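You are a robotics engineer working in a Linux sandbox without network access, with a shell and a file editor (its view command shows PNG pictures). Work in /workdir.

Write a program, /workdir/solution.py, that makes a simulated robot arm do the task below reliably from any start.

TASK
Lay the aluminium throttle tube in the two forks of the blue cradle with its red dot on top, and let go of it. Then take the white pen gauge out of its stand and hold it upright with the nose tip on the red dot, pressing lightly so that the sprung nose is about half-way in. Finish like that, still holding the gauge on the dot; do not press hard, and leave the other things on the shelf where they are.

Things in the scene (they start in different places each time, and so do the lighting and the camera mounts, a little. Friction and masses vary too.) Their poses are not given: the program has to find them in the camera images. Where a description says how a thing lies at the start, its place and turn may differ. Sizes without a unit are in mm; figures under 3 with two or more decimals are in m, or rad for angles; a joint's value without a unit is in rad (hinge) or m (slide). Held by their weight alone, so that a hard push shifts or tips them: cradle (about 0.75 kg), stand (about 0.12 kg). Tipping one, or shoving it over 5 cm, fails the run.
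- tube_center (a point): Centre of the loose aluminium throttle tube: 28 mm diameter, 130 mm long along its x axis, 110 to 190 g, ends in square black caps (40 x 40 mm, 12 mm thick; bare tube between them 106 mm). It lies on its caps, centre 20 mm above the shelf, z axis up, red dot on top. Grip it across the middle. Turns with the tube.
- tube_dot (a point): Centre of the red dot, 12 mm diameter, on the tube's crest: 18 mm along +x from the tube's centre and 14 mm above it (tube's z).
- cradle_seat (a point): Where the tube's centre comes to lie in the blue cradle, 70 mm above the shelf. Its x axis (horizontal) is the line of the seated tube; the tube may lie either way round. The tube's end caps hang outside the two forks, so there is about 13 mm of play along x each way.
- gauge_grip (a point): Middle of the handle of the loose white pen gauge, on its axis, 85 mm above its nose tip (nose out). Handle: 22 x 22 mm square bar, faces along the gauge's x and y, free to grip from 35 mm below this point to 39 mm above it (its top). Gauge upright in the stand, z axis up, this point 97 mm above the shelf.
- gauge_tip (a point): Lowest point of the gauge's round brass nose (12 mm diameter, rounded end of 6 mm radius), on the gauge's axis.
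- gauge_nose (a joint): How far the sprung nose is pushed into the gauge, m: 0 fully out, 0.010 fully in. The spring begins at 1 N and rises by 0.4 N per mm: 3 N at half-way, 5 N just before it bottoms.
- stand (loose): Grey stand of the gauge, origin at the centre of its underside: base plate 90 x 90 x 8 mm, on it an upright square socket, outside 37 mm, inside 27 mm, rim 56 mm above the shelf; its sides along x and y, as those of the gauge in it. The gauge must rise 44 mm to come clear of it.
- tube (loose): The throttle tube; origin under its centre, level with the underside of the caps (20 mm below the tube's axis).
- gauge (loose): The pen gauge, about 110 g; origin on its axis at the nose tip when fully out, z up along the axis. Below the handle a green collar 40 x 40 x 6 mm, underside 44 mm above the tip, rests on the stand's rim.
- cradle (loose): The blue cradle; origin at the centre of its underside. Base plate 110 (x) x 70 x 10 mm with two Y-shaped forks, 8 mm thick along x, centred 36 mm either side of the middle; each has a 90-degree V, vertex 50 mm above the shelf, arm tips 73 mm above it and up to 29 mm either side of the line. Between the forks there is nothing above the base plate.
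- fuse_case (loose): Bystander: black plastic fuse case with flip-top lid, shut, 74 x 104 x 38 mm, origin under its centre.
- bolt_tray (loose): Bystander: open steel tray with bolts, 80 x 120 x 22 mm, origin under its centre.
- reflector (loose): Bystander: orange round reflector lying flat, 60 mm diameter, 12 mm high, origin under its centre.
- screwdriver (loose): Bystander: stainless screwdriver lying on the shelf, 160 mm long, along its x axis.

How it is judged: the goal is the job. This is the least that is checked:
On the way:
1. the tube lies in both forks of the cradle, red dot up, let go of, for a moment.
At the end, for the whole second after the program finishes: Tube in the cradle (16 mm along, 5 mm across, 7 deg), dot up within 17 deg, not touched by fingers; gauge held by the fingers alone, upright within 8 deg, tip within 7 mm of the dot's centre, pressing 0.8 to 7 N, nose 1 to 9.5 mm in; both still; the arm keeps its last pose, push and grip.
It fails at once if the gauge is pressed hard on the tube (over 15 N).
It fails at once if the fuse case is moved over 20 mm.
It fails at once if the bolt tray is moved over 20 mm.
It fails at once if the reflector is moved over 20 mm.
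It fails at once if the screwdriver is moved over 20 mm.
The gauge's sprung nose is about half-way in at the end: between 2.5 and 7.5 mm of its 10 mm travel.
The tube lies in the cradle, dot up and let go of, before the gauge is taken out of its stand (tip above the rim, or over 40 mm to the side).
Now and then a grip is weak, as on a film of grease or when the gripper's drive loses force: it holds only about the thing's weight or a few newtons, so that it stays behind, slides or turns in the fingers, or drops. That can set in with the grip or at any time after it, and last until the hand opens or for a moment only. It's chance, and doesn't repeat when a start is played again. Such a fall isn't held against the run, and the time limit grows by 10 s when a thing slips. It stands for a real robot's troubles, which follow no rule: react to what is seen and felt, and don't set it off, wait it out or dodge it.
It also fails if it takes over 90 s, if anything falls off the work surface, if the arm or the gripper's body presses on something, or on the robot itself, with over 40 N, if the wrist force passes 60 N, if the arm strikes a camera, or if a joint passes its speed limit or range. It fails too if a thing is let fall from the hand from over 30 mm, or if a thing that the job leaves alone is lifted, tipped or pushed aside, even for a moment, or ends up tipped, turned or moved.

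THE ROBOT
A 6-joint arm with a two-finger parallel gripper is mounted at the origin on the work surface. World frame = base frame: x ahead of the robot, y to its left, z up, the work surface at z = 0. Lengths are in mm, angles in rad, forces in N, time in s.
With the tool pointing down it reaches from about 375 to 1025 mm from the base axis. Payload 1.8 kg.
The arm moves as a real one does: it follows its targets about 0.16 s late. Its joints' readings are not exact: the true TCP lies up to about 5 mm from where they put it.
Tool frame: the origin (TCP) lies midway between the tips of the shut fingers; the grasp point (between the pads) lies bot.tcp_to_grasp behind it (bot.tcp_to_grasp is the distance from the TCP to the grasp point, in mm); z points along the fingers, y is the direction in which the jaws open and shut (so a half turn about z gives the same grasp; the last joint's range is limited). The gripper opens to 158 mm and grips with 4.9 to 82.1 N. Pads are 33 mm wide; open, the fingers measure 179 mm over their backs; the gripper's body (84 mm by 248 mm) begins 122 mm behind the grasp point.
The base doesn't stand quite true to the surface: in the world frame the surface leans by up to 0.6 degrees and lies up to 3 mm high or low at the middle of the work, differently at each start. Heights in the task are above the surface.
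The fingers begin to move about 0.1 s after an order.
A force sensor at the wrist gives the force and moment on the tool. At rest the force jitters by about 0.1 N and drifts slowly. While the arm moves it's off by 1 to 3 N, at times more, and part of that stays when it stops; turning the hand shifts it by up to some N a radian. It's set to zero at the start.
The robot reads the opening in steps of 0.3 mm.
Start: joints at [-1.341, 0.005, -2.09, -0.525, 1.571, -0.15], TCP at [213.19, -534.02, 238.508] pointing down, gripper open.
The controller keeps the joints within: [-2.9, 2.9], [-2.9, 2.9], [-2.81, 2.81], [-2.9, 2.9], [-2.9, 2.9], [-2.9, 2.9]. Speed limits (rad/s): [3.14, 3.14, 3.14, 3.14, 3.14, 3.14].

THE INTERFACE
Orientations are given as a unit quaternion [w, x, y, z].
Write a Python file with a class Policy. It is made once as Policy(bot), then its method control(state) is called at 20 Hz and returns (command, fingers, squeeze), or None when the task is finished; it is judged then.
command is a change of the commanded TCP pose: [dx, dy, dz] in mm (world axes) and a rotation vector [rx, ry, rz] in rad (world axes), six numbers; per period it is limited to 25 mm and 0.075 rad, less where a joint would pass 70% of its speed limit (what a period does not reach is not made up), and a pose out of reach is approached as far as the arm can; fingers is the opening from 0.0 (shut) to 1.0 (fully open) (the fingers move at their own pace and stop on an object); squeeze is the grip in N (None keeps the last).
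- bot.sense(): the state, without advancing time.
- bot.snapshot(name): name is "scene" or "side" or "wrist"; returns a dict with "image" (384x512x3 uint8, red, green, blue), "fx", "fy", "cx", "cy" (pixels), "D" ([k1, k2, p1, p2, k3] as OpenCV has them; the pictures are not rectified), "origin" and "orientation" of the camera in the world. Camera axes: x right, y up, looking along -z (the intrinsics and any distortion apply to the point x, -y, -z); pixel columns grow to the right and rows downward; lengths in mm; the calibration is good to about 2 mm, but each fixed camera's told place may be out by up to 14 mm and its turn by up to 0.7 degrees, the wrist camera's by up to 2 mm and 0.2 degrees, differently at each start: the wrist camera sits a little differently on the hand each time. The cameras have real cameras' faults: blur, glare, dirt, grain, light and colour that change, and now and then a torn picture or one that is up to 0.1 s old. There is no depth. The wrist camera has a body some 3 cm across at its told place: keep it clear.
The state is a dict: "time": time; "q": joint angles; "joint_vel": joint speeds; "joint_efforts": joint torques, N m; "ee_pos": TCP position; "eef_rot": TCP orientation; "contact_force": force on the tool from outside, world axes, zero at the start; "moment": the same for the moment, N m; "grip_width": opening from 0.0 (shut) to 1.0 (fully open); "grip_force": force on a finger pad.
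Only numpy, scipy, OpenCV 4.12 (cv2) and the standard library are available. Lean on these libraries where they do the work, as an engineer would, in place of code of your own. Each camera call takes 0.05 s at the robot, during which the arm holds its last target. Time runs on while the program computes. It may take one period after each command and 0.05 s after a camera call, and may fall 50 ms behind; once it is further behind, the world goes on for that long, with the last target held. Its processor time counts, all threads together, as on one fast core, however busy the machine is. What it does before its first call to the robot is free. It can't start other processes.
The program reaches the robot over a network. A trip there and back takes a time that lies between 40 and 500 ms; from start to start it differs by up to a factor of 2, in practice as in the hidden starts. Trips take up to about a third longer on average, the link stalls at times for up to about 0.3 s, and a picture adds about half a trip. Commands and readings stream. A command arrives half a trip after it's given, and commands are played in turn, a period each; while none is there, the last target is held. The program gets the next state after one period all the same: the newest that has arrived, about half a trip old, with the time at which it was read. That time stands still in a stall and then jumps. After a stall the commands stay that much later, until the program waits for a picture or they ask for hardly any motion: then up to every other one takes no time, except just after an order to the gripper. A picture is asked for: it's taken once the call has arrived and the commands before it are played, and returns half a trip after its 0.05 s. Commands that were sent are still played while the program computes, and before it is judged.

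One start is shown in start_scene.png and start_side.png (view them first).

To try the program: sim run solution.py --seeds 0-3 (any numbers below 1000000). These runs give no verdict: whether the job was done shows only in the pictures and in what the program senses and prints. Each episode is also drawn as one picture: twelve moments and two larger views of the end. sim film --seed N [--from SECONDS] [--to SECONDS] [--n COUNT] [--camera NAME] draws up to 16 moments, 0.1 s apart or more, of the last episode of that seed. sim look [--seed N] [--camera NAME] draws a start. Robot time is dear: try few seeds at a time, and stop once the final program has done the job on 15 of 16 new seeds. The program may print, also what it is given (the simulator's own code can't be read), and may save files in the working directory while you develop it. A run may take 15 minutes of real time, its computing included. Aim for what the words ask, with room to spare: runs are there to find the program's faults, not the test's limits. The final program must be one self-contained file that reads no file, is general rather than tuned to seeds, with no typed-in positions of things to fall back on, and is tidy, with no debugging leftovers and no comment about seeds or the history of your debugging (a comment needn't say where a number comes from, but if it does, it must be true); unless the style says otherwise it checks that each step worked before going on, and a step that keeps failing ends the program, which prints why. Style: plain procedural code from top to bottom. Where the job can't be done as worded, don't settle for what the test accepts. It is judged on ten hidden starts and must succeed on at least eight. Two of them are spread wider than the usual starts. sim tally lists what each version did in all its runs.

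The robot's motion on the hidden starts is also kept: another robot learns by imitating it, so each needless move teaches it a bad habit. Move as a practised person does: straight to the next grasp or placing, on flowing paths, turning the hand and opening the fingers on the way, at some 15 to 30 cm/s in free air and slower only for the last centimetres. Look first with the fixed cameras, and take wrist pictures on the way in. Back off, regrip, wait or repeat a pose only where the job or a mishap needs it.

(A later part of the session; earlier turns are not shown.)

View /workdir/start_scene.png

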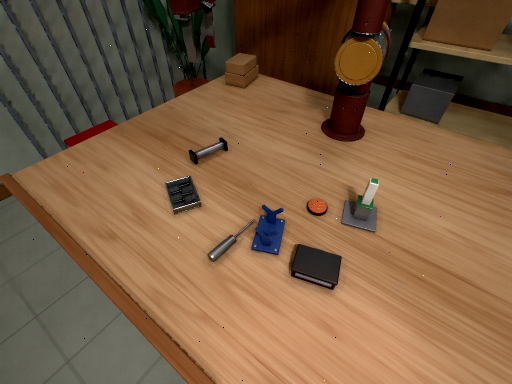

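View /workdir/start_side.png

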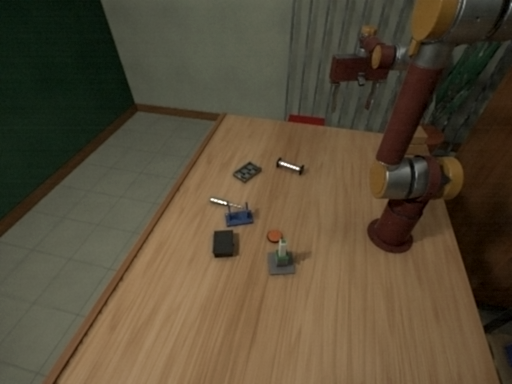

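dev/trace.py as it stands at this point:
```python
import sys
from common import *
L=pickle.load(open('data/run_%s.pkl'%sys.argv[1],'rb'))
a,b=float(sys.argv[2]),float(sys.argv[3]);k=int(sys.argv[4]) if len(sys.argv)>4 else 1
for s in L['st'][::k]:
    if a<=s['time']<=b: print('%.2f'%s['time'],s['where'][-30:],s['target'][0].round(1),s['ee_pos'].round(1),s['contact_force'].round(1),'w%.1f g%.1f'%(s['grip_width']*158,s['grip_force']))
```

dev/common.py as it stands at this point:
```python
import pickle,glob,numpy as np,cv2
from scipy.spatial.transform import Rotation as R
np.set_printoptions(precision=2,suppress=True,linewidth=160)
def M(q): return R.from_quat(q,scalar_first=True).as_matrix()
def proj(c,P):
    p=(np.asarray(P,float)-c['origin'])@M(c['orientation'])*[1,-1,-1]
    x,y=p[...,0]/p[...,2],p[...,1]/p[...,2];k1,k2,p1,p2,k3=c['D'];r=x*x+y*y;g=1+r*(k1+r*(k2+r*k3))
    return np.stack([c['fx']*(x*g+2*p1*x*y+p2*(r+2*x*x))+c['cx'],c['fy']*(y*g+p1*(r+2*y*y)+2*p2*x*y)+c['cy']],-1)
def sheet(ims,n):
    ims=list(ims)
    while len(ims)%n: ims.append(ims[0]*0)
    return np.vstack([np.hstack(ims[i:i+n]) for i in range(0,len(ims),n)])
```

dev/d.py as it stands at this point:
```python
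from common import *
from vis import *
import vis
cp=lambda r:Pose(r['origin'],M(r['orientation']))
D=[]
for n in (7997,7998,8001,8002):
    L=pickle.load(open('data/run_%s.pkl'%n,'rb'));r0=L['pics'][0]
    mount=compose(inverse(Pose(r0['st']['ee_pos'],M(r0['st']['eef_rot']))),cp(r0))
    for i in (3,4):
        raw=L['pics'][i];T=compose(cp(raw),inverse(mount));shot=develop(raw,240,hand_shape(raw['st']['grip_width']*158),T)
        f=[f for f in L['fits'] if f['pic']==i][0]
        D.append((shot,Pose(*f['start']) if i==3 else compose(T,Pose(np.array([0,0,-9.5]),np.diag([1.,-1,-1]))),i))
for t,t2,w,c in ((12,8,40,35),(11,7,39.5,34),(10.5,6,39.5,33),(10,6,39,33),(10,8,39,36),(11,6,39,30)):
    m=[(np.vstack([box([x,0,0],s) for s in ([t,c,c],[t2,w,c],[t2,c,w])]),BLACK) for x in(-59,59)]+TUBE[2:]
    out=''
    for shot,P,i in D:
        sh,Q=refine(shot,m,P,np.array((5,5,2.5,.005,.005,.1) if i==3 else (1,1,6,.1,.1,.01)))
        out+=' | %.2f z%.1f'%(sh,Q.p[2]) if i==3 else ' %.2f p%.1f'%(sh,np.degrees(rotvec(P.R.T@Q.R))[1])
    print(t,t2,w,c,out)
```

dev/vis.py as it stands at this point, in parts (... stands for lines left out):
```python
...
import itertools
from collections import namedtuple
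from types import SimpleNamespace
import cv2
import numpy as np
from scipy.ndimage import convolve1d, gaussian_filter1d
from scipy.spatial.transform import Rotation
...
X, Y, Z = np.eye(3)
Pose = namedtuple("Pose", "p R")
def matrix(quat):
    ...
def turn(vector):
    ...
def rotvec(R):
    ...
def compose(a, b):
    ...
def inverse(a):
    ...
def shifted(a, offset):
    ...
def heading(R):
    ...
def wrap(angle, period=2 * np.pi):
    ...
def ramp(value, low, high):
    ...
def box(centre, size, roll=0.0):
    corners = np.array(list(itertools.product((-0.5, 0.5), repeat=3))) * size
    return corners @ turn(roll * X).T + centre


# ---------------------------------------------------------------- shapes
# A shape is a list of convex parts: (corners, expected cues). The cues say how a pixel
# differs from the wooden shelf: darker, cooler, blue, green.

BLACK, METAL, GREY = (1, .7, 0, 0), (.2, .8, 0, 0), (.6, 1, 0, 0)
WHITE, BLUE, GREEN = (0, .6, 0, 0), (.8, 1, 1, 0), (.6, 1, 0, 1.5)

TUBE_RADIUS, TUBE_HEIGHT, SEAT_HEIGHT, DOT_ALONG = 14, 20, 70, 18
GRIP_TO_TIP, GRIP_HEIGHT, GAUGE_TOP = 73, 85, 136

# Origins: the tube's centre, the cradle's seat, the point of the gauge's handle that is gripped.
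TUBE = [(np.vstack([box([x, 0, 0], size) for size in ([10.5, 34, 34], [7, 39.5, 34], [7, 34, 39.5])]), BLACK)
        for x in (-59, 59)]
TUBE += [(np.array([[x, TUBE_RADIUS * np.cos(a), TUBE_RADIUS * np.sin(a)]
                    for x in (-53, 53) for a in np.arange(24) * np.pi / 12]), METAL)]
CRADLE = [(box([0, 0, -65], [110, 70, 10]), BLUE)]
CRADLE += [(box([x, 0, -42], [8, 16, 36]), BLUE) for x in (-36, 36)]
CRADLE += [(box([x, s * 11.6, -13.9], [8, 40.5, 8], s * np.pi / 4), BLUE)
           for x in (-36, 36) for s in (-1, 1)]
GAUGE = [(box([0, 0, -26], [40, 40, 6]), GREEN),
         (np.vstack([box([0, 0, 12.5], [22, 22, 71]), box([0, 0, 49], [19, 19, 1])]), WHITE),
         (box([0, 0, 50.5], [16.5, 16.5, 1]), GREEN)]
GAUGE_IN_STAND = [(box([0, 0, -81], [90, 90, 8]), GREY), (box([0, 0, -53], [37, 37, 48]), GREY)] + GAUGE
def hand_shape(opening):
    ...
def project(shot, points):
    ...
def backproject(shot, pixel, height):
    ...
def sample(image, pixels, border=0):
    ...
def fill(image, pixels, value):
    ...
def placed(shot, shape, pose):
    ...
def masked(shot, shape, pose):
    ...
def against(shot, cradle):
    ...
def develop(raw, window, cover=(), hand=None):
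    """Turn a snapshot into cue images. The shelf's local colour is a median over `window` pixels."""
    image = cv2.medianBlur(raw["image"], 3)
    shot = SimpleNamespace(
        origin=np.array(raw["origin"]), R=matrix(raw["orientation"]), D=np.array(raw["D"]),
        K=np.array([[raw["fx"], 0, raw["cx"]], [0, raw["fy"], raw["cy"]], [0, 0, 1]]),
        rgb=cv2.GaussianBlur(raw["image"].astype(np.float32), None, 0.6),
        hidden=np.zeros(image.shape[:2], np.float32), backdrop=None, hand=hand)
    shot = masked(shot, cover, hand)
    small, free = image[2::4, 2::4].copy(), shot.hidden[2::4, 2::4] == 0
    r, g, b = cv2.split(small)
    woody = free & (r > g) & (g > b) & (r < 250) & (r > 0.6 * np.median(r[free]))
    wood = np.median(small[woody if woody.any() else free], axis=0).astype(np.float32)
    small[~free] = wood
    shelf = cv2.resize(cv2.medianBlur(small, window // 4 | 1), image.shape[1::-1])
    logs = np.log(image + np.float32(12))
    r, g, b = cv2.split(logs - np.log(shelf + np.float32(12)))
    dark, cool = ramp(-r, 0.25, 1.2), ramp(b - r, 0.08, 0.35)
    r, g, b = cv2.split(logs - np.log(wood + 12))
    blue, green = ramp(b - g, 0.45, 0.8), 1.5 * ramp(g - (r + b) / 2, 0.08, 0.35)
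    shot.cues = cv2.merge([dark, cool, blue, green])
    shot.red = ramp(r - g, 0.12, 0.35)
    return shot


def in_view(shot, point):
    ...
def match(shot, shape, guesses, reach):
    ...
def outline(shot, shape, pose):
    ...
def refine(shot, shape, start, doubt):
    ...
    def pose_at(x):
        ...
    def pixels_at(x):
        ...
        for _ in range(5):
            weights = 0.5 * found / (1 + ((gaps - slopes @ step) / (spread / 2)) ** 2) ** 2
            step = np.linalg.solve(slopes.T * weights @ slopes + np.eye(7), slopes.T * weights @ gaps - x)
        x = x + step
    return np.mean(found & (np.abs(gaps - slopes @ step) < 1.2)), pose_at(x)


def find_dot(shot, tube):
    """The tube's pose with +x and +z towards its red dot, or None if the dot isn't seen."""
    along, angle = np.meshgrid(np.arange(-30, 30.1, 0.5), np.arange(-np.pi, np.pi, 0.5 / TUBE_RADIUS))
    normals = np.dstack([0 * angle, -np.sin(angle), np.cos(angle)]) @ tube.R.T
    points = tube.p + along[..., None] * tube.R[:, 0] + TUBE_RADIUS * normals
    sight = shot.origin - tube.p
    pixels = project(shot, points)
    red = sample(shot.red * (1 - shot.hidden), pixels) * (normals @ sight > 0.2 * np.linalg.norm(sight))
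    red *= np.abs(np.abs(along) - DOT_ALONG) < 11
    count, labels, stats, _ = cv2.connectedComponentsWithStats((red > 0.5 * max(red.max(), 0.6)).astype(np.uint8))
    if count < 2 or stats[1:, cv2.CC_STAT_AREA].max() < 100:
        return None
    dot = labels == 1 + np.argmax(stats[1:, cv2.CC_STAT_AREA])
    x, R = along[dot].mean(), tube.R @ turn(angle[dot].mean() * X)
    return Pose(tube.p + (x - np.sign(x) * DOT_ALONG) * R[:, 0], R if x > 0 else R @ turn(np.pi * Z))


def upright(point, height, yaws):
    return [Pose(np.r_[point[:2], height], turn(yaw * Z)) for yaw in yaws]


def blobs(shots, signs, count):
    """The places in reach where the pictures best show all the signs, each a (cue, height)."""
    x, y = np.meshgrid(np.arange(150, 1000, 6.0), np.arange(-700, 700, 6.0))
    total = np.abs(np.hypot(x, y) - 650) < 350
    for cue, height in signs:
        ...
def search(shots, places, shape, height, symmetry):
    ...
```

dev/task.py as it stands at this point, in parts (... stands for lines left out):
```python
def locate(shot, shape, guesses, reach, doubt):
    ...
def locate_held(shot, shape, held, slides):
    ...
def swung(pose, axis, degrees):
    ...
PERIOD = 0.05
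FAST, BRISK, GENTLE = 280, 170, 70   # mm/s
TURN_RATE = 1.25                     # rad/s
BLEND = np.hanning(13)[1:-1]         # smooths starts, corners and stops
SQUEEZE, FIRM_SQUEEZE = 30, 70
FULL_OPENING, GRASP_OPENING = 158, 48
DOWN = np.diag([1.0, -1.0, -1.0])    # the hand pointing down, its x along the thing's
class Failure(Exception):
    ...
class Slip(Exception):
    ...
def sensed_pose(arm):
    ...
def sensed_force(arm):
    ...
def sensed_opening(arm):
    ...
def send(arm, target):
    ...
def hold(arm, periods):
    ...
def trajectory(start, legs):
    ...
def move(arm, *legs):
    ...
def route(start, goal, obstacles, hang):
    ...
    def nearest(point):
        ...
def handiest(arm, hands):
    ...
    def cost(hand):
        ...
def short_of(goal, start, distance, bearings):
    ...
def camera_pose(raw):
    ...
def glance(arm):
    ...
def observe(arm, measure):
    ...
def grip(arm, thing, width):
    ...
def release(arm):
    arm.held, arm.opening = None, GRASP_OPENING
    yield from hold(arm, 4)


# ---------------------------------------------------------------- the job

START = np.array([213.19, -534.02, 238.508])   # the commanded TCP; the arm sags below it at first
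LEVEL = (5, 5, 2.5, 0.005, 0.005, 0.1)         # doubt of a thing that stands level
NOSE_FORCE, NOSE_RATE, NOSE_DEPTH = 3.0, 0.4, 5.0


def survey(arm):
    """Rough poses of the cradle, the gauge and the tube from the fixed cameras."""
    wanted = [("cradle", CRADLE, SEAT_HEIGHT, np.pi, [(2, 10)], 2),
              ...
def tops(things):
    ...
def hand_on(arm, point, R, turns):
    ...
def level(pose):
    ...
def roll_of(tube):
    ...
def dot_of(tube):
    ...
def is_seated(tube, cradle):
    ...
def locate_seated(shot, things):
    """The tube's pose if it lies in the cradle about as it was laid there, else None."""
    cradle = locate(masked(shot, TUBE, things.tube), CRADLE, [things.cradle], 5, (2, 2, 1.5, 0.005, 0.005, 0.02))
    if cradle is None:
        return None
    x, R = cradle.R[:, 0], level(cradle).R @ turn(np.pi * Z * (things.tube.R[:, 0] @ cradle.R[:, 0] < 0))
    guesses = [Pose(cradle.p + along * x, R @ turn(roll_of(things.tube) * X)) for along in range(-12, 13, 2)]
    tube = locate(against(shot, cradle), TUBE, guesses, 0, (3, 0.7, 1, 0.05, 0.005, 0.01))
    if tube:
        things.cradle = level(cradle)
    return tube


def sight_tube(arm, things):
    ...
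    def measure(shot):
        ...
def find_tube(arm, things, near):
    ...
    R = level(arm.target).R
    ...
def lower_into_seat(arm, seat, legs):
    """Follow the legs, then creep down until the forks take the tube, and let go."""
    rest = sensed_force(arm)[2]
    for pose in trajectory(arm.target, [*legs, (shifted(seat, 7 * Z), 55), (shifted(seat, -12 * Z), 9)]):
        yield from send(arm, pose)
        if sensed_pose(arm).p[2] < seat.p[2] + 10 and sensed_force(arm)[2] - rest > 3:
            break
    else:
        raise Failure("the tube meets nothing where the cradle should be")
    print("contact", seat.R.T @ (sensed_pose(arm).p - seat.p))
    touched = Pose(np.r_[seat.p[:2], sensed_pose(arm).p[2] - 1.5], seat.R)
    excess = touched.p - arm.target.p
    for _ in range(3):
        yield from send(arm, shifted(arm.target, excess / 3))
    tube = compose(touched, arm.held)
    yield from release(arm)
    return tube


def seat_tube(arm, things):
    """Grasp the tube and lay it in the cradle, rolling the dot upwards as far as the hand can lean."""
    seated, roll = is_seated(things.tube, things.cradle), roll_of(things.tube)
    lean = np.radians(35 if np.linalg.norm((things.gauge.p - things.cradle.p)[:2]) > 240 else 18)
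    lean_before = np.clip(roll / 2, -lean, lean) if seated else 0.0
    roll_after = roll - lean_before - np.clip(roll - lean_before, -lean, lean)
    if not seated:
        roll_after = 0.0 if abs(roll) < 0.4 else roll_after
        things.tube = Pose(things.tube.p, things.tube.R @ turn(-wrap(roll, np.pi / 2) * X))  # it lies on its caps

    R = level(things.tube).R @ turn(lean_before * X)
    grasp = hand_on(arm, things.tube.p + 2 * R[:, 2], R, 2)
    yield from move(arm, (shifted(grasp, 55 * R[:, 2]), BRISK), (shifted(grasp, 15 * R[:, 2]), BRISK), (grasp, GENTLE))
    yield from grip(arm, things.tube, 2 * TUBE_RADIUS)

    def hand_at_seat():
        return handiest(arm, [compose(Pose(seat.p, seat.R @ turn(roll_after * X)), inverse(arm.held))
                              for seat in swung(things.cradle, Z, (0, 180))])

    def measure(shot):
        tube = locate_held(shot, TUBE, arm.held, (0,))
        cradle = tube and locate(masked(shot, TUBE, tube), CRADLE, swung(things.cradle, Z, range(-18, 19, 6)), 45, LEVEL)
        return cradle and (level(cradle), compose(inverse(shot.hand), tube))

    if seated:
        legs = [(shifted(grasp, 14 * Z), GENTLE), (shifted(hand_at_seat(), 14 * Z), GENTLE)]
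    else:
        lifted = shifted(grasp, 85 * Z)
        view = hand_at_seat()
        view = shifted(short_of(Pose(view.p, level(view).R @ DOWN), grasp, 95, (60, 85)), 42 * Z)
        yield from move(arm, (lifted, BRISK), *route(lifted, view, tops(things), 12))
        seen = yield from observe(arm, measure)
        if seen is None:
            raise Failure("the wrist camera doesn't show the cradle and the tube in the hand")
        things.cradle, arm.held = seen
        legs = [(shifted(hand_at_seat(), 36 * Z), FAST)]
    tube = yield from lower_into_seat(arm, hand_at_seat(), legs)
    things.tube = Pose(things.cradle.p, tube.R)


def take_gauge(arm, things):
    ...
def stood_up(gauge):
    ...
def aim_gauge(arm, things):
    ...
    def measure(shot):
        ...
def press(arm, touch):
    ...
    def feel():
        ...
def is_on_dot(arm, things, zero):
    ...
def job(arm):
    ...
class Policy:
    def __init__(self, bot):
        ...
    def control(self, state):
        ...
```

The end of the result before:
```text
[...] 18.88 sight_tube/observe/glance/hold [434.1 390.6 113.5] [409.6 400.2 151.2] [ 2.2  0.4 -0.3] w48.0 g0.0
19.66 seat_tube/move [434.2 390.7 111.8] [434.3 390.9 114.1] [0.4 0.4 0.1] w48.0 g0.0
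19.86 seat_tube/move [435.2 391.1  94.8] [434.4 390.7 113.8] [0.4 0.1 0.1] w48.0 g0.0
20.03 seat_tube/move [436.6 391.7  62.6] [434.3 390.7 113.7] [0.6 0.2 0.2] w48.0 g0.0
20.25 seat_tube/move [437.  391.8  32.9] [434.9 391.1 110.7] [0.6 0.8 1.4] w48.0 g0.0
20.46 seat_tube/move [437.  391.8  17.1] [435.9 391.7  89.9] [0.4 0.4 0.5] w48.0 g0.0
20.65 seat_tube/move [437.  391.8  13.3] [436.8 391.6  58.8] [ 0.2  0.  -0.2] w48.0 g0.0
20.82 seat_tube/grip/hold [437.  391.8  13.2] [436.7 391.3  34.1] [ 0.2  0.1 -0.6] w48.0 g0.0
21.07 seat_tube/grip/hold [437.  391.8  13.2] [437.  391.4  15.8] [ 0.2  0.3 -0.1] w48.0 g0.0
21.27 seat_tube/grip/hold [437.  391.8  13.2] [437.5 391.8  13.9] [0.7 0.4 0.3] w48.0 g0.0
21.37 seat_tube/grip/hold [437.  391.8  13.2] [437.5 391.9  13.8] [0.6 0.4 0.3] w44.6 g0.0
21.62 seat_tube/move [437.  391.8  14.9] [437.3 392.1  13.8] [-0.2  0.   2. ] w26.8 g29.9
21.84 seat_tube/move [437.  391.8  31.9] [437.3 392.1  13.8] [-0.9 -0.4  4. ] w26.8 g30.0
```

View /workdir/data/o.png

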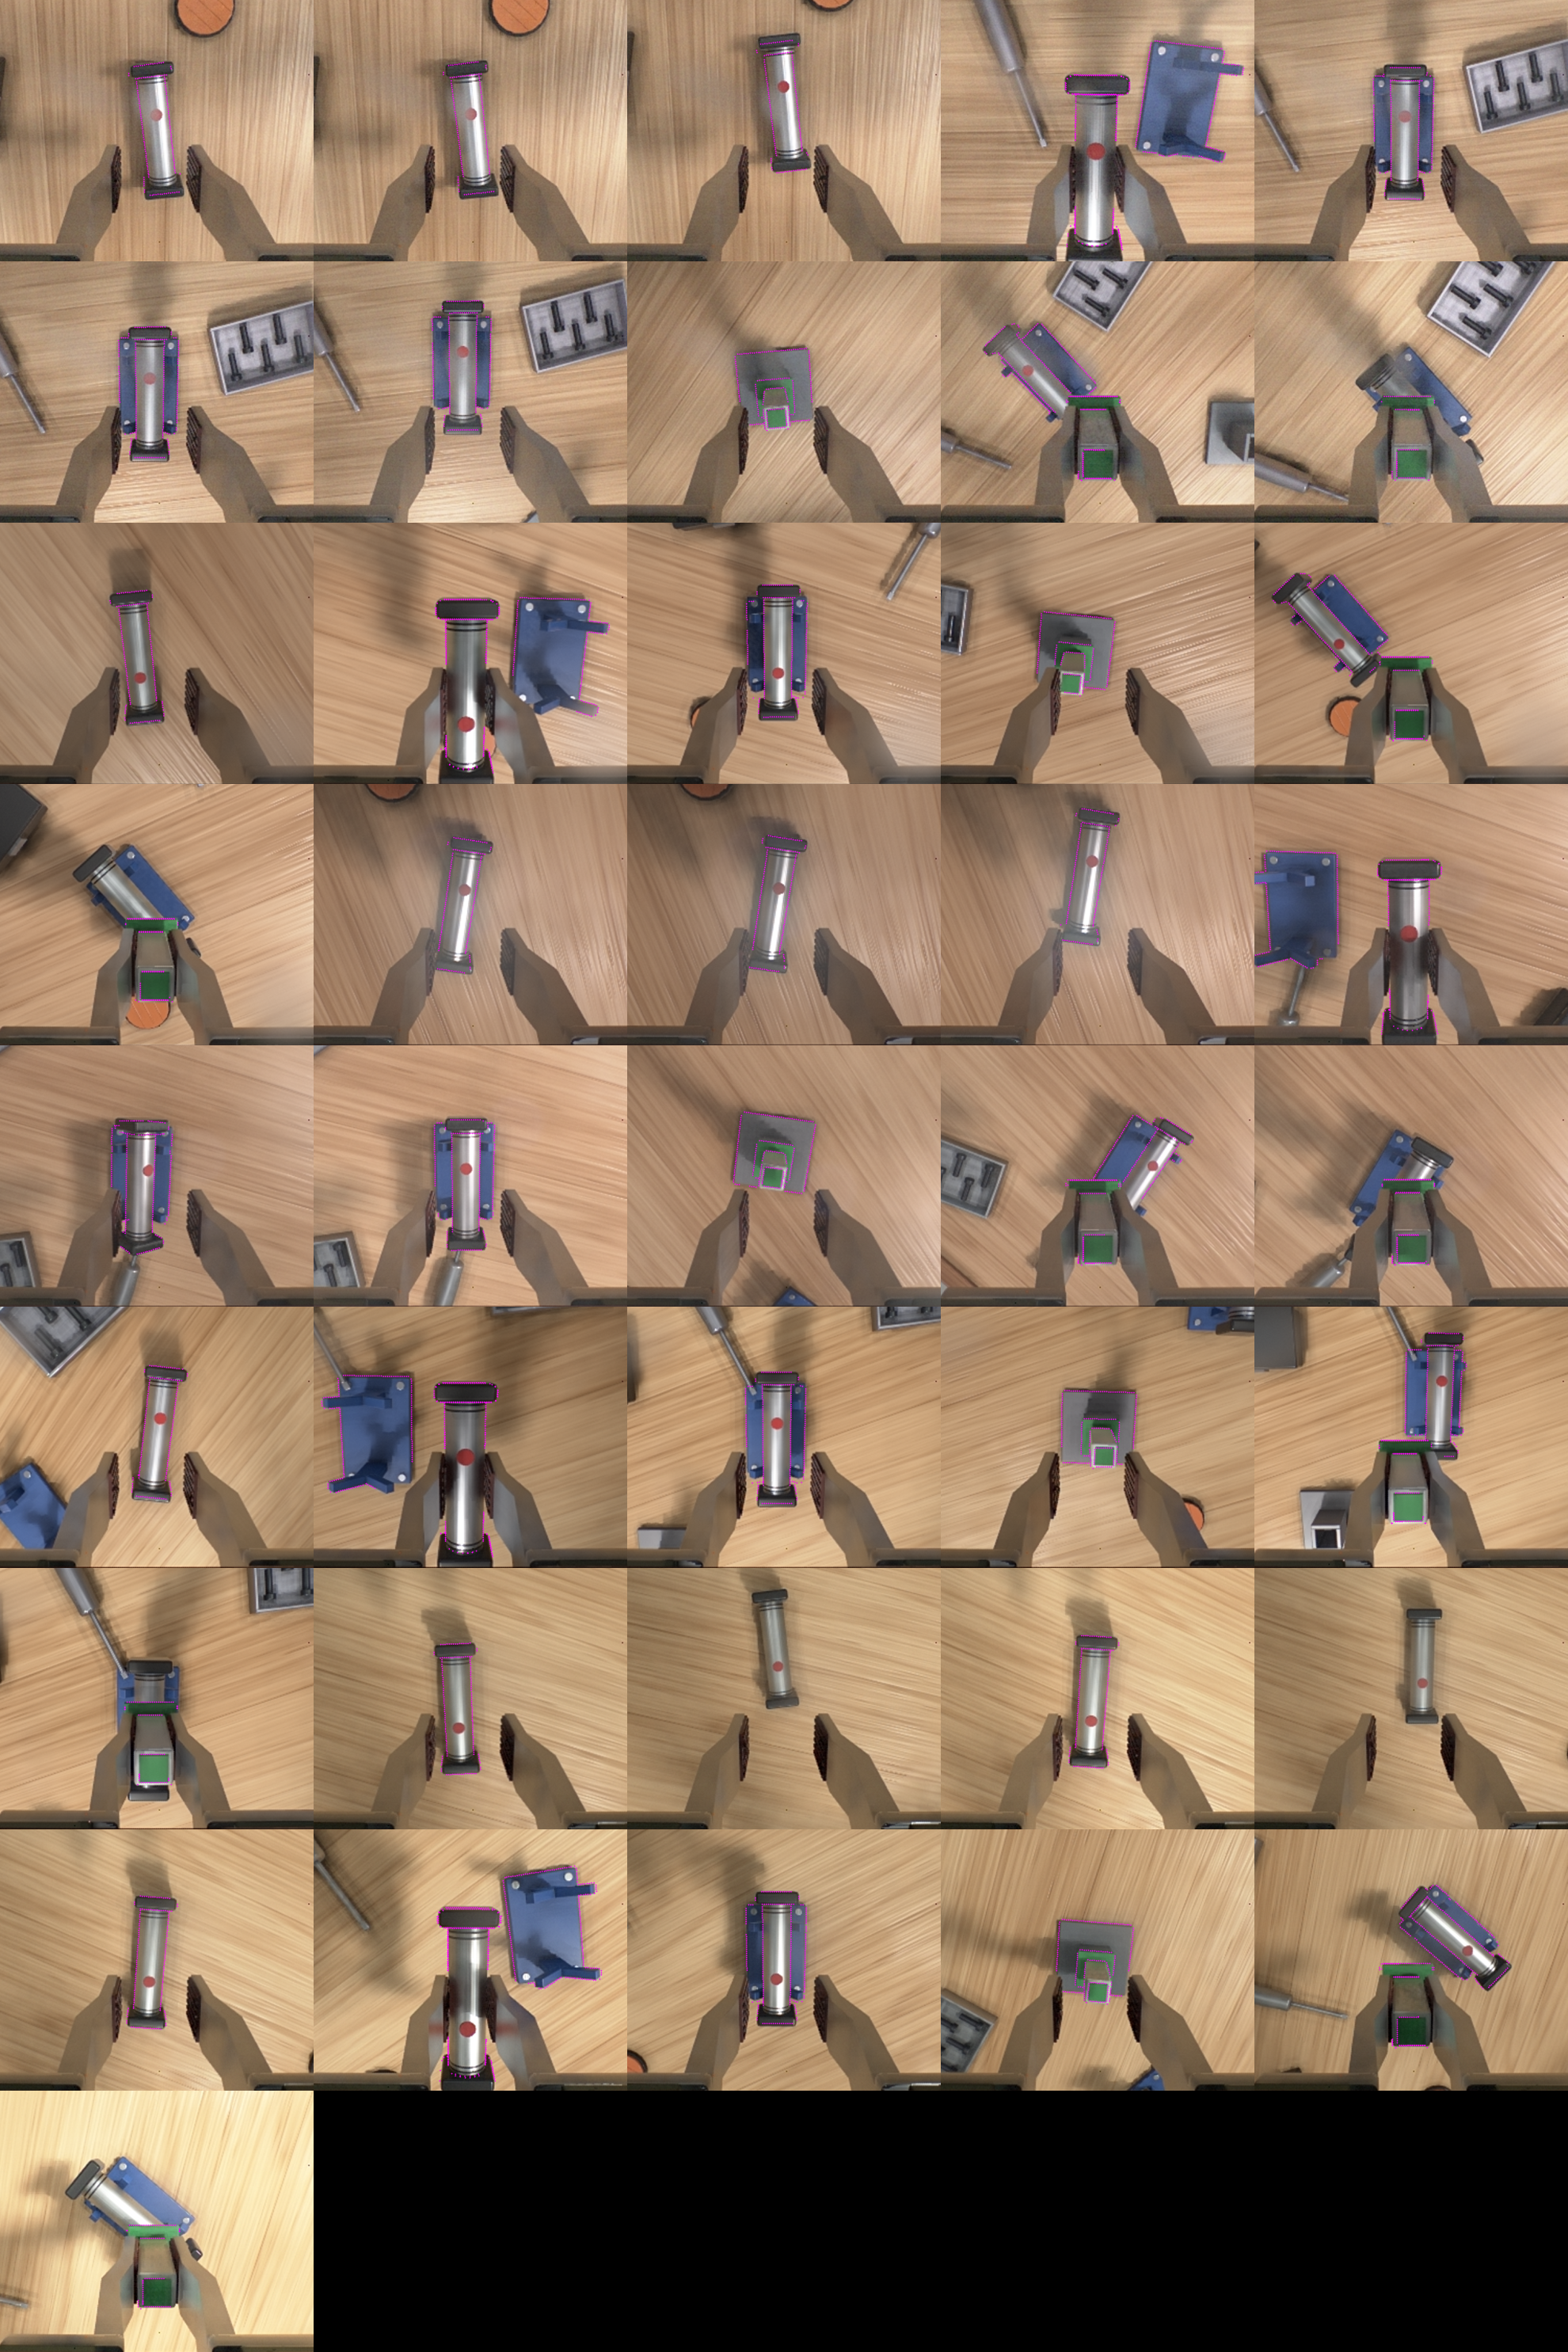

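```bash
cd /workdir; python3 dev/trace.py 14527 15.1 15.7 1; python3 dev/trace.py 14527 21.5 28 3; sim film --seed 11 --from 15.1 --to 15.8 --n 8 --camera wrist;  python3 dev/trace.py 12292 9 12.5 2
```

```text
15.10 seat_tube/grip/hold [433.7 416.6  12.9] [434.5 416.9  13.7] [0.5 0.5 0.2] w46.8 g0.0
15.11 seat_tube/grip/hold [433.7 416.6  12.9] [434.5 416.9  13.7] [0.4 0.3 0.2] w45.7 g0.0
15.11 seat_tube/grip/hold [433.7 416.6  12.9] [434.5 416.9  13.7] [0.4 0.3 0.2] w45.7 g0.0
15.11 seat_tube/grip/hold [433.7 416.6  12.9] [434.5 416.9  13.7] [0.4 0.3 0.2] w45.7 g0.0
15.25 seat_tube/move [433.7 416.6  13. ] [434.3 417.   13.6] [0.2 0.5 0.8] w26.8 g29.9
15.30 seat_tube/move [433.7 416.6  13.5] [434.3 417.   13.6] [0.  0.3 1.4] w26.8 g29.9
15.43 seat_tube/move [433.7 416.6  14.6] [436.1 417.6  15.2] [-1.3 -1.8 12.1] w26.2 g30.6
15.47 seat_tube/move [433.7 416.6  16.9] [438.9 418.7  17.5] [-1.  -3.1 22.8] w24.3 g32.2
15.53 seat_tube/move [433.7 416.6  19.7] [444.2 420.8  22. ] [-1.2 -6.2 47.7] w16.9 g38.6
15.57 seat_tube/move [433.7 416.6  21.8] [448.9 422.9  25.8] [ 2.8 -3.4 49.4] w5.9 g25.5
15.63 seat_tube/move [433.7 416.6  23.2] [449.9 423.7  26.6] [ 1.5 -4.3 51.5] w2.0 g26.7
15.68 seat_tube/move [433.7 416.6  24. ] [450.2 423.3  26.8] [ 1.4 -5.3 51.1] w0.8 g26.6
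21.57 seat_tube/move [437.  391.8  13.8] [437.3 392.1  13.8] [0.2 0.  1.4] w26.8 g29.9
21.73 seat_tube/move [437.  391.8  20.7] [437.3 392.1  13.8] [-0.6 -0.2  2.9] w26.8 g30.0
21.89 seat_tube/move [437.  391.8  39.3] [437.3 392.1  13.7] [-1.1 -0.5  4.5] w26.8 g30.1
22.05 seat_tube/move [437.  391.6  64.2] [437.3 392.2  13.7] [-1.2 -0.4  5.1] w26.8 g30.1
22.23 seat_tube/move [437.6 385.4  85.9] [437.2 392.   13.8] [ 1.5  1.6 -0.4] w26.8 g29.8
22.29 seat_tube/move [439.9 361.1  96.9] [435.  390.   14.7] [ 0.1 -0.5 -4.2] w26.8 g29.7
22.52 seat_tube/move [443.6 322.1  99. ] [432.8 389.2  41.4] [-0.1  0.1 -2.7] w26.8 g29.8
22.65 seat_tube/move [447.6 280.3  99.4] [433.1 389.   63.4] [ 0.6  0.5 -1.8] w26.8 g29.8
22.79 seat_tube/move [451.7 238.5  99.8] [435.3 382.3  83.9] [-0.5  0.8 -1.7] w26.8 g29.8
22.98 seat_tube/move [455.7 196.7 100.2] [439.5 360.4  96. ] [ 0.1  2.4 -0.7] w26.8 g29.8
23.10 seat_tube/move [459.7 154.9 100.7] [441.4 329.4  97.3] [ 0.3  1.1 -1.4] w26.8 g29.8
23.23 seat_tube/move [463.7 113.1 101.1] [443.  291.9  96.5] [-0.1  0.4 -2.7] w26.8 g29.8
23.42 seat_tube/move [467.7  71.3 101.5] [448.3 241.4  97.7] [ 0.4  0.8 -1.8] w26.8 g29.8
23.57 seat_tube/move [471.7  29.6 101.9] [452.5 197.6  98.3] [ 0.6  0.2 -2. ] w26.8 g29.8
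23.66 seat_tube/move [475.1  -6.1 102.3] [454.8 174.6  98.6] [-0.3  0.3 -1.7] w26.8 g29.8
23.87 seat_tube/move [476.8 -24.1 102.5] [460.4 117.1  99.4] [-0.1  0.7 -1. ] w26.8 g29.8
23.92 seat_tube/move [477.1 -27.1 102.5] [461.7 103.2  99.6] [ 0.   0.3 -1.6] w26.8 g29.8
24.12 seat_tube/observe/glance/hold [477.1 -27.1 102.5] [467.5  48.  100.4] [ 0.6  0.3 -1.5] w26.8 g29.8
25.11 seat_tube/lower_into_seat [476.9 -28.  102.4] [476.8 -26.8 102.3] [ 0.2 -0.3 -2.1] w26.8 g29.8
25.22 seat_tube/lower_into_seat [474.6 -39.1 101.3] [477.  -26.9 102.4] [ 0.2 -0.4 -1.9] w26.8 g29.8
25.35 seat_tube/lower_into_seat [468.3 -68.3  98.3] [477.1 -27.  102.4] [ 0.  -0.4 -1.9] w26.8 g29.8
25.58 seat_tube/lower_into_seat [461.7 -99.3  93.4] [477.1 -27.1 102.5] [-0.1 -0.1 -1.7] w26.8 g29.8
25.68 seat_tube/lower_into_seat [ 458.7 -112.9   86.6] [477.2 -28.5 102.6] [-0.   1.3 -1.5] w26.8 g29.8
25.82 seat_tube/lower_into_seat [ 458.4 -114.5   78.5] [477.9 -38.9 103.5] [ 0.3  1.7 -1.8] w26.8 g29.8
26.03 seat_tube/lower_into_seat [ 458.4 -114.5   70.7] [470.4 -80.   99.7] [-0.2 -0.6 -2.8] w26.8 g29.8
26.16 seat_tube/lower_into_seat [ 458.4 -114.5   65.4] [ 465.8 -102.4   95.5] [ 0.2 -1.3 -1.1] w26.8 g29.8
26.24 seat_tube/lower_into_seat [ 458.4 -114.5   63.1] [ 463.9 -111.    91.8] [-0.1 -1.7 -1.2] w26.8 g29.8
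26.48 seat_tube/lower_into_seat [ 458.4 -114.5   61.7] [ 459.7 -115.2   76.9] [-0.2  0.2 -1.4] w26.8 g29.8
26.57 seat_tube/lower_into_seat [ 458.4 -114.5   60.3] [ 459.1 -115.    71.9] [ 0.1 -0.1 -1.9] w26.8 g29.8
26.77 seat_tube/lower_into_seat [ 458.4 -114.5   59. ] [ 458.8 -114.4   65.1] [-0.2  1.8  0.9] w26.8 g29.9
26.85 seat_tube/lower_into_seat [ 458.4 -114.5   63.5] [ 460.  -115.    64.9] [-1.6  1.5  6.1] w26.8 g30.1
26.98 e/lower_into_seat/release/hold [ 458.4 -114.5   63.5] [ 461.3 -115.6   64.8] [-3.2  2.1 11.8] w26.8 g30.4
27.21 sight_tube/move [ 458.4 -114.5   64.4] [ 463.5 -116.7   64.7] [-5.8  2.9 21.1] w26.8 g30.8
27.38 sight_tube/move [ 458.2 -114.6   75.8] [ 464.  -117.    64.7] [-4.1  2.3 19.8] w26.8 g30.7
27.52 sight_tube/move [ 457.6 -114.6  106.2] [ 459.3 -115.1   62. ] [-1.8  0.8 -2.1] w40.4 g0.0
27.66 sight_tube/move [ 456.9 -114.7  140.7] [ 459.4 -115.1   62.8] [ 0.6 -0.7  0.6] w47.4 g0.0
27.79 sight_tube/move [ 456.6 -114.8  157.9] [ 458.1 -114.6   63.2] [ 0.2 -0.2 -0.1] w48.0 g0.0
27.98 sight_tube/move [ 456.5 -114.8  160.6] [ 453.3 -112.7   72.4] [-0.6  0.7 -2.1] w48.0 g0.0
picture: /workdir/pics/part_0_11.png
9.01 seat_tube/lower_into_seat [526.6 101.1  97.1] [500.4  42.3 102.4] [-0.7  0.1 -1.2] w27.7 g30.0
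9.07 seat_tube/lower_into_seat [533.1 115.6  93.6] [501.1  43.8 102.2] [-0.9 -0.1 -1.2] w27.7 g30.0
9.15 seat_tube/lower_into_seat [536.  122.1  89. ] [502.8  48.  101.8] [-0.7 -1.  -1.4] w27.7 g30.0
9.32 seat_tube/lower_into_seat [536.6 123.6  83.7] [513.3  73.5  99.1] [-0.1 -0.4 -1.4] w27.7 g30.0
9.43 seat_tube/lower_into_seat [536.6 123.6  78.2] [521.9  95.   96.1] [-1.1  0.9 -1.5] w27.7 g30.0
9.53 seat_tube/lower_into_seat [536.6 123.6  73.2] [528.2 109.7  93.4] [-0.2  2.1 -1.2] w27.7 g30.0
9.62 seat_tube/lower_into_seat [536.6 123.6  69.3] [532.6 118.   90.8] [-0.1  1.7 -0.7] w27.7 g30.0
9.70 seat_tube/lower_into_seat [536.6 123.6  66.9] [534.7 122.2  87.4] [-0.3  1.  -0.9] w27.7 g30.0
9.82 seat_tube/lower_into_seat [536.6 123.6  65.5] [536.  123.6  82.1] [-1.   0.4 -1.4] w27.7 g30.0
9.93 seat_tube/lower_into_seat [536.6 123.6  64.6] [538.6 123.5  78.8] [-0.3 -0.2 -1. ] w27.7 g30.0
10.01 seat_tube/lower_into_seat [536.6 123.6  63.7] [539.6 123.7  75.4] [-0.   0.9 -0.9] w27.7 g30.0
10.11 seat_tube/lower_into_seat [536.6 123.6  62.8] [538.7 123.6  70.9] [-0.7  0.6 -1.6] w27.7 g30.0
10.22 seat_tube/lower_into_seat [536.6 123.6  61.9] [537.5 123.4  67.4] [-1.   0.5 -1.9] w27.7 g30.0
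10.31 seat_tube/lower_into_seat [536.6 123.6  61. ] [537.4 123.4  66.2] [-0.6  0.4 -1.3] w27.7 g30.0
10.37 seat_tube/lower_into_seat [536.6 123.6  60.1] [537.4 123.4  65.6] [-0.8  0.4 -1.1] w27.7 g30.0
10.52 seat_tube/lower_into_seat [536.6 123.6  62.2] [537.8 122.5  64.7] [-3.1 -1.1  4.4] w27.7 g30.0
10.60 e/lower_into_seat/release/hold [536.6 123.6  63.2] [538.4 122.4  64.6] [-4.5 -1.9  8.8] w27.7 g30.0
10.69 e/lower_into_seat/release/hold [536.6 123.6  63.2] [539.2 122.7  64.5] [-5.6 -1.7 12.3] w27.7 g30.0
10.82 sight_tube/move [536.6 123.6  63.4] [540.3 123.   64.5] [-7.  -1.8 16.5] w27.7 g30.0
10.91 sight_tube/move [536.7 123.6  66. ] [540.6 123.1  64.5] [-5.5 -1.7 15.2] w27.7 g30.0
11.03 sight_tube/move [536.7 123.6  75.5] [540.6 123.1  64.5] [-1.  -1.3  6.8] w27.9 g3.2
11.12 sight_tube/move [536.8 123.6  94. ] [537.1 123.8  61.5] [-2.5  0.6 -2. ] w42.9 g0.0
11.21 sight_tube/move [536.9 123.6 118.6] [538.2 123.8  62.5] [0.5 0.5 1.2] w47.1 g0.0
11.32 sight_tube/move [537.1 123.6 141.4] [535.6 123.7  61.5] [-0.7  0.3 -1.1] w48.0 g0.0
11.37 sight_tube/move [537.2 123.6 156.1] [535.5 123.5  63.1] [-0.1  0.2 -0.7] w48.0 g0.0
11.37 sight_tube/move [537.3 123.6 162.3] [535.5 123.5  63.1] [-0.1  0.2 -0.7] w48.0 g0.0
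11.62 sight_tube/move [537.3 123.6 163.5] [532.5 123.3  92.7] [-0.4  0.1 -0.8] w48.0 g0.0
11.72 sight_tube/observe/glance/hold [537.3 123.6 163.5] [537.5 124.1 114.3] [0.2 0.7 3.7] w48.0 g0.0
11.82 sight_tube/observe/glance/hold [537.3 123.6 163.5] [535.5 123.6 117. ] [-0.   0.2 -0.2] w48.0 g0.0
12.50 take_gauge/move [537.  124.4 163.6] [536.  124.5 162.2] [-1.   0.2 -0.1] w48.0 g0.0
```

```bash
cd /workdir; cat > dev/d.py <<'E'
from common import *
from vis import *
cp=lambda r:Pose(r['origin'],M(r['orientation']))
D=[]
for n,c in ((7997,-1.2),(7998,-3.2),(12287,-.3),(12290,1.6),(12292,-4.4),(12291,-2.1),(14438,-3.6),(14527,-7.1),(14998,.3)):
    L=pickle.load(open('data/run_%s.pkl'%n,'rb'));r0=L['pics'][0]
    mount=compose(inverse(Pose(r0['st']['ee_pos'],M(r0['st']['eef_rot']))),cp(r0))
    ic=[f['pic'] for f in L['fits'] if f['name']=='CRADLE'][0]
    f=[f for f in L['fits'] if f['pic']<ic][-1];raw=L['pics'][f['pic']];T=compose(cp(raw),inverse(mount));shot=develop(raw,240,hand_shape(raw['st']['grip_width']*158),T)
    zc=[g['pose'][0][2]-70 for g in L['fits'] if g['name']=='CRADLE'][0]
    D.append((shot,Pose(*f['start']),f['pose'][0][2]+c+.7));print('%.1f(%.1f)'%(D[-1][2],zc),end=' ')
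print()
for dz in (2.5,5):
 for xc,t,t2,w,c in ((59,12,8,40,35),(59,10.5,7,39.5,34),(59.75,10.5,7,39.5,34),(59.5,11,8,40,36),(59.5,11,9,40,38),(60,10,8,40,37),(60,11,8,40,36)):
    m=[(np.vstack([box([x,0,0],s) for s in ([t,c,c],[t2,w,c],[t2,c,w])]),BLACK) for x in(-xc,xc)]+TUBE[2:]
    r=[refine(shot,m,P,np.array((5,5,dz,.005,.005,.1))) for shot,P,z in D];e=np.array([a[1].p[2]-d[2] for a,d in zip(r,D)])
    print(dz,xc,t,t2,w,c,e.round(1),'%.1f %.1f'%(e.mean(),e.std()),np.mean([a[0] for a in r]).round(2))
E
python3 dev/d.py
```

View /workdir/pics/part_0_11.png

```text
20.2(-1.3) 18.1(-1.6) 20.7(-2.9) 22.2(0.1) 16.3(0.0) 19.6(-1.7) 18.4(-1.7) 16.3(-2.9) 20.8(-1.5) 
2.5 59 12 8 40 35 [ 0.5  2.5  1.4 -0.6  6.4  0.7  1.3  5.3 -1.2] 1.8 2.4 0.84
2.5 59 10.5 7 39.5 34 [-0.5  2.  -0.4 -2.3  3.7  1.4  2.9  6.4 -1. ] 1.4 2.6 0.85
2.5 59.75 10.5 7 39.5 34 [ 2.8  3.5  1.  -3.1  6.5  0.8  1.8  4.2 -0.8] 1.9 2.7 0.88
2.5 59.5 11 8 40 36 [ 2.9  3.2  0.7 -2.7  6.6  0.9  1.4  4.  -1. ] 1.8 2.6 0.9
2.5 59.5 11 9 40 38 [ 2.3  2.8 -0.1 -2.6  6.   2.7  1.6  3.3 -1.1] 1.7 2.4 0.9
2.5 60 10 8 40 37 [ 1.1  1.6 -0.2 -2.8  4.9  1.8  1.8  3.1  2.5] 1.5 2.0 0.91
2.5 60 11 8 40 36 [ 1.3  1.6 -1.  -2.6  4.9  2.2  2.4  2.2  2.6] 1.5 2.0 0.91
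5 59 12 8 40 35 [ 6.2  7.   2.8  8.8  8.7  5.4 10.6  6.   9.6] 7.3 2.3 0.91
5 59 10.5 7 39.5 34 [ 7.5  7.3  4.9  1.4 11.1  8.8 13.5  7.8  9.6] 8.0 3.3 0.92
5 59.75 10.5 7 39.5 34 [ 4.   3.9  1.6  8.2  7.6  5.4 10.5  4.5  6.3] 5.8 2.5 0.93
5 59.5 11 8 40 36 [3.9 3.8 1.2 8.7 7.6 5.4 9.4 4.1 6.4] 5.6 2.5 0.92
5 59.5 11 9 40 38 [2.9 3.1 0.1 7.8 6.6 4.2 8.  3.2 5.7] 4.6 2.5 0.92
5 60 10 8 40 37 [1.6 1.5 0.  6.  5.3 3.2 8.7 2.5 3.6] 3.6 2.5 0.92
5 60 11 8 40 36 [ 1.5  1.6 -1.1  6.3  5.2  2.9  7.2  1.8  4.2] 3.3 2.5 0.93
```

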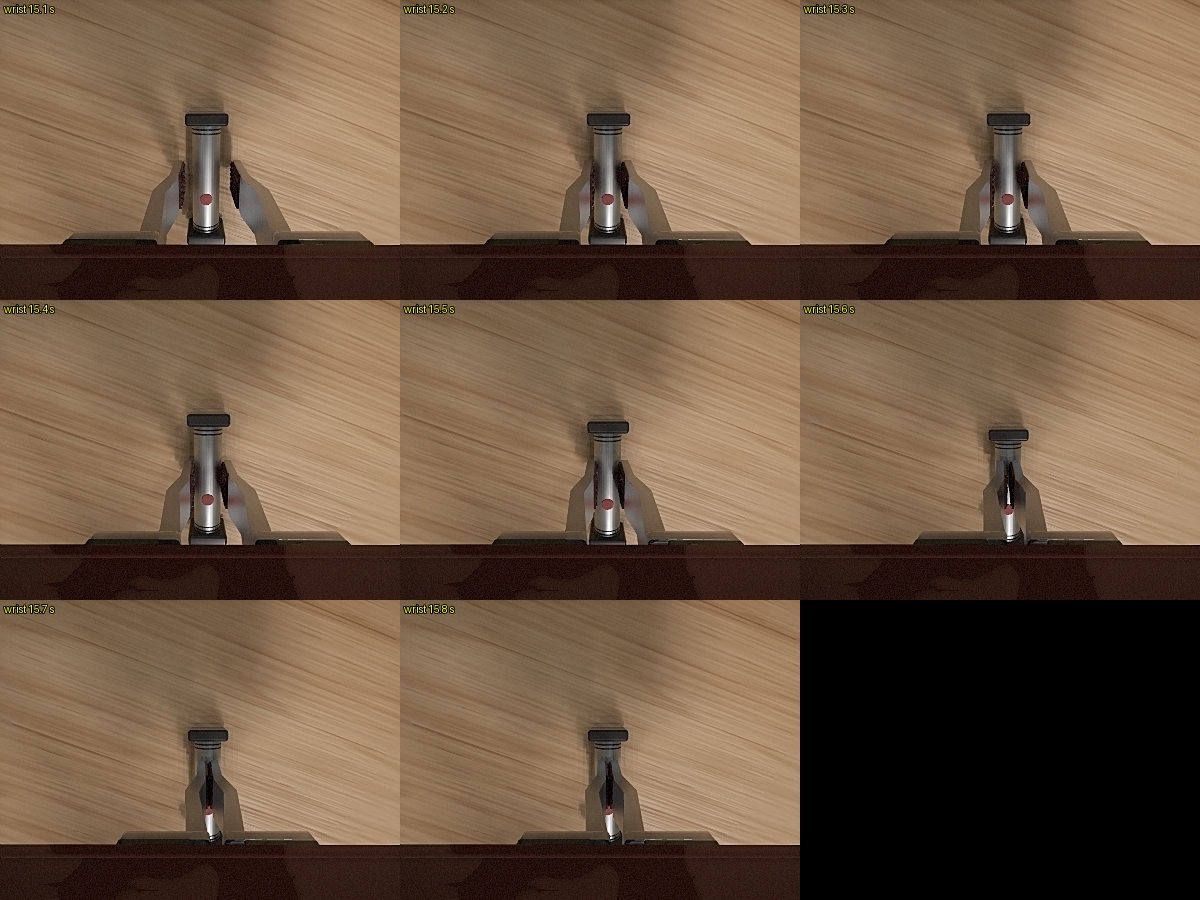

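```bash
cd /workdir; python3 - <<'E'
def rep(a,b):
    global s
    assert a in s,a
    s=s.replace(a,b)
def between(a,b,new):
    global s
    i=s.index(a);j=s.index(b,i);s=s[:i]+new+s[j:]
s=open('dev/vis.py').read()
rep("([10.5, 34, 34], [7, 39.5, 34], [7, 34, 39.5])","([10.5, 37, 37], [8, 40, 37], [8, 37, 40])")
rep("for x in (-59, 59)]","for x in (-60, 60)]");rep("for x in (-53, 53) for","for x in (-54, 54) for")
rep("shot.red = ramp(r - g, 0.12, 0.35)","shot.red = r - g")
between("def find_dot","    x, R = along",'''def find_dot(shot, tube):
    """The tube's pose with +x and +z towards its red dot, or None if the dot isn't seen.

    The tube's surface is unrolled, and the dot is what is redder than the rest of its stripe.
    """
    along, angle = np.meshgrid(np.arange(-32, 32.1, 0.5), np.arange(-np.pi, np.pi, 0.5 / TUBE_RADIUS))
    sight = tube.R.T @ (shot.origin - tube.p)
    angle += np.arctan2(-sight[1], sight[2])
    normals = np.dstack([0 * angle, -np.sin(angle), np.cos(angle)])
    pixels = project(shot, tube.p + (along[..., None] * X + TUBE_RADIUS * normals) @ tube.R.T)
    unseen = (sample(shot.hidden, pixels, border=1) > 0) | (normals @ sight < 0.3 * np.linalg.norm(sight))
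    red = np.ma.array(sample(shot.red, pixels), mask=unseen)
    red = (red - np.ma.median(red, axis=1)[:, None]).filled(0) * (np.abs(np.abs(along) - DOT_ALONG) < 12)
    red = cv2.GaussianBlur(red, None, 2)
    _, peak, _, at = cv2.minMaxLoc(red)
    labels = cv2.connectedComponents((red > peak / 2).astype(np.uint8))[1]
    dot = labels == labels[at[1], at[0]]
    DBG[:] = [peak, dot.sum()]
    if peak < 0.13 or dot.sum() < 120:
        return None
''')
s=s.replace("def find_dot","DBG=[]\ndef find_dot")
open('dev/vis.py','w').write(s)
s=open('dev/task.py').read()
rep("things.tube.p + 2 * R[:, 2], R, 2)","things.tube.p - 2.5 * R[:, 2], R, 2)  # a bit deep: fingertips would squeeze it out")
rep("(5, 5, 2.5, 0.005","(5, 5, 2, 0.005")
rep("(shifted(seat, 7 * Z), 55), (shifted(seat, -12 * Z), 9)","(shifted(seat, 6 * Z), 55), (shifted(seat, -12 * Z), 7)")
rep("5, (2, 2, 1.5, 0.005, 0.005, 0.02))","3, (1, 2, 1.5, 0.005, 0.005, 0.02))")
open('dev/task.py','w').write(s)
E
cat > dev/e.py <<'E'
from common import *
from vis import *
cp=lambda r:Pose(r['origin'],M(r['orientation']))
for f in sorted(glob.glob('data/run_*')):
    L=pickle.load(open(f,'rb'));r0=L['pics'][0]
    if r0['name']!='wrist': continue
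    mount=compose(inverse(Pose(r0['st']['ee_pos'],M(r0['st']['eef_rot']))),cp(r0));out=''
    for g in L['fits']:
        raw=L['pics'][g['pic']]
        if g['name']!='TUBE' or 25<raw['st']['grip_width']*158<30: continue
        shot=develop(raw,240);shot.hidden=g['hidden'].astype('f4');P=Pose(*g['pose'])
        D=find_dot(shot,P);a=list(DBG)
        if D:
            sh2=masked(shot,[(box([18,0,14],[18,20,1]),None)],D);find_dot(sh2,P)
        out+=' | %.2f %3d r%3.0f (%.2f %d)'%(*a,np.degrees(np.arctan2(D.R[2,1],D.R[2,2])) if D else 999,*DBG)
    print(f[9:-4],out)
E
python3 dev/e.py
```

```text
12287  | 0.49 434 r -0 (0.03 212) | 0.87 379 r -0 (0.02 182) | 0.72 393 r  0 (0.02 119)
12290  | 0.37 343 r  9 (0.03 79) | 0.39 347 r  8 (0.03 152) | 0.75 353 r  8 (0.05 136) | 0.35 405 r -0 (0.03 296) | 0.37 386 r -1 (0.02 162) | 0.55 364 r  1 (0.02 90) | 0.50 400 r -5 (0.05 392)
12291  | 0.77 368 r  0 (0.01 201) | 0.79 376 r  1 (0.02 62) | 0.84 362 r  1 (0.02 354)
12292  | 0.86 393 r  2 (0.01 42) | 0.89 428 r  2 (0.01 98) | 0.95 419 r  3 (0.04 281)
14230  | 0.31 376 r 12 (0.01 171) | 0.31 386 r 11 (0.02 267) | 0.39 394 r  9 (0.05 304) | 0.59 405 r 37 (0.04 201) | 0.65 376 r -1 (0.02 203) | 0.51 364 r  2 (0.02 85)
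14438  | 0.87 381 r  0 (0.01 107) | 0.88 379 r  1 (0.01 164) | 0.79 374 r  1 (0.02 173)
14527  | 0.66 379 r  2 (0.02 252) | 0.64 385 r  1 (0.02 318) | 0.65 375 r  2 (0.04 125) | 0.68 389 r  3 (0.04 405) | 0.54 377 r  3 (0.02 296)
14998  | 0.81 379 r  0 (0.01 174) | 0.86 376 r -1 (0.02 117) | 0.76 354 r -3 (0.02 38)
7997  | 0.54 356 r  3 (0.02 78) | 0.60 379 r -2 (0.01 82) | 0.62 390 r -2 (0.02 151)
7998  | 0.67 358 r  1 (0.01 46) | 0.69 353 r -2 (0.02 153) | 0.69 353 r -2 (0.02 63)
8001  | 0.78 427 r -1 (0.01 171) | 0.75 435 r -2 (0.03 70) | 0.80 429 r -3 (0.02 82)
8002  | 0.64 429 r -0 (0.02 239) | 0.64 422 r -3 (0.02 144) | 0.71 439 r -6 (0.02 85)
```

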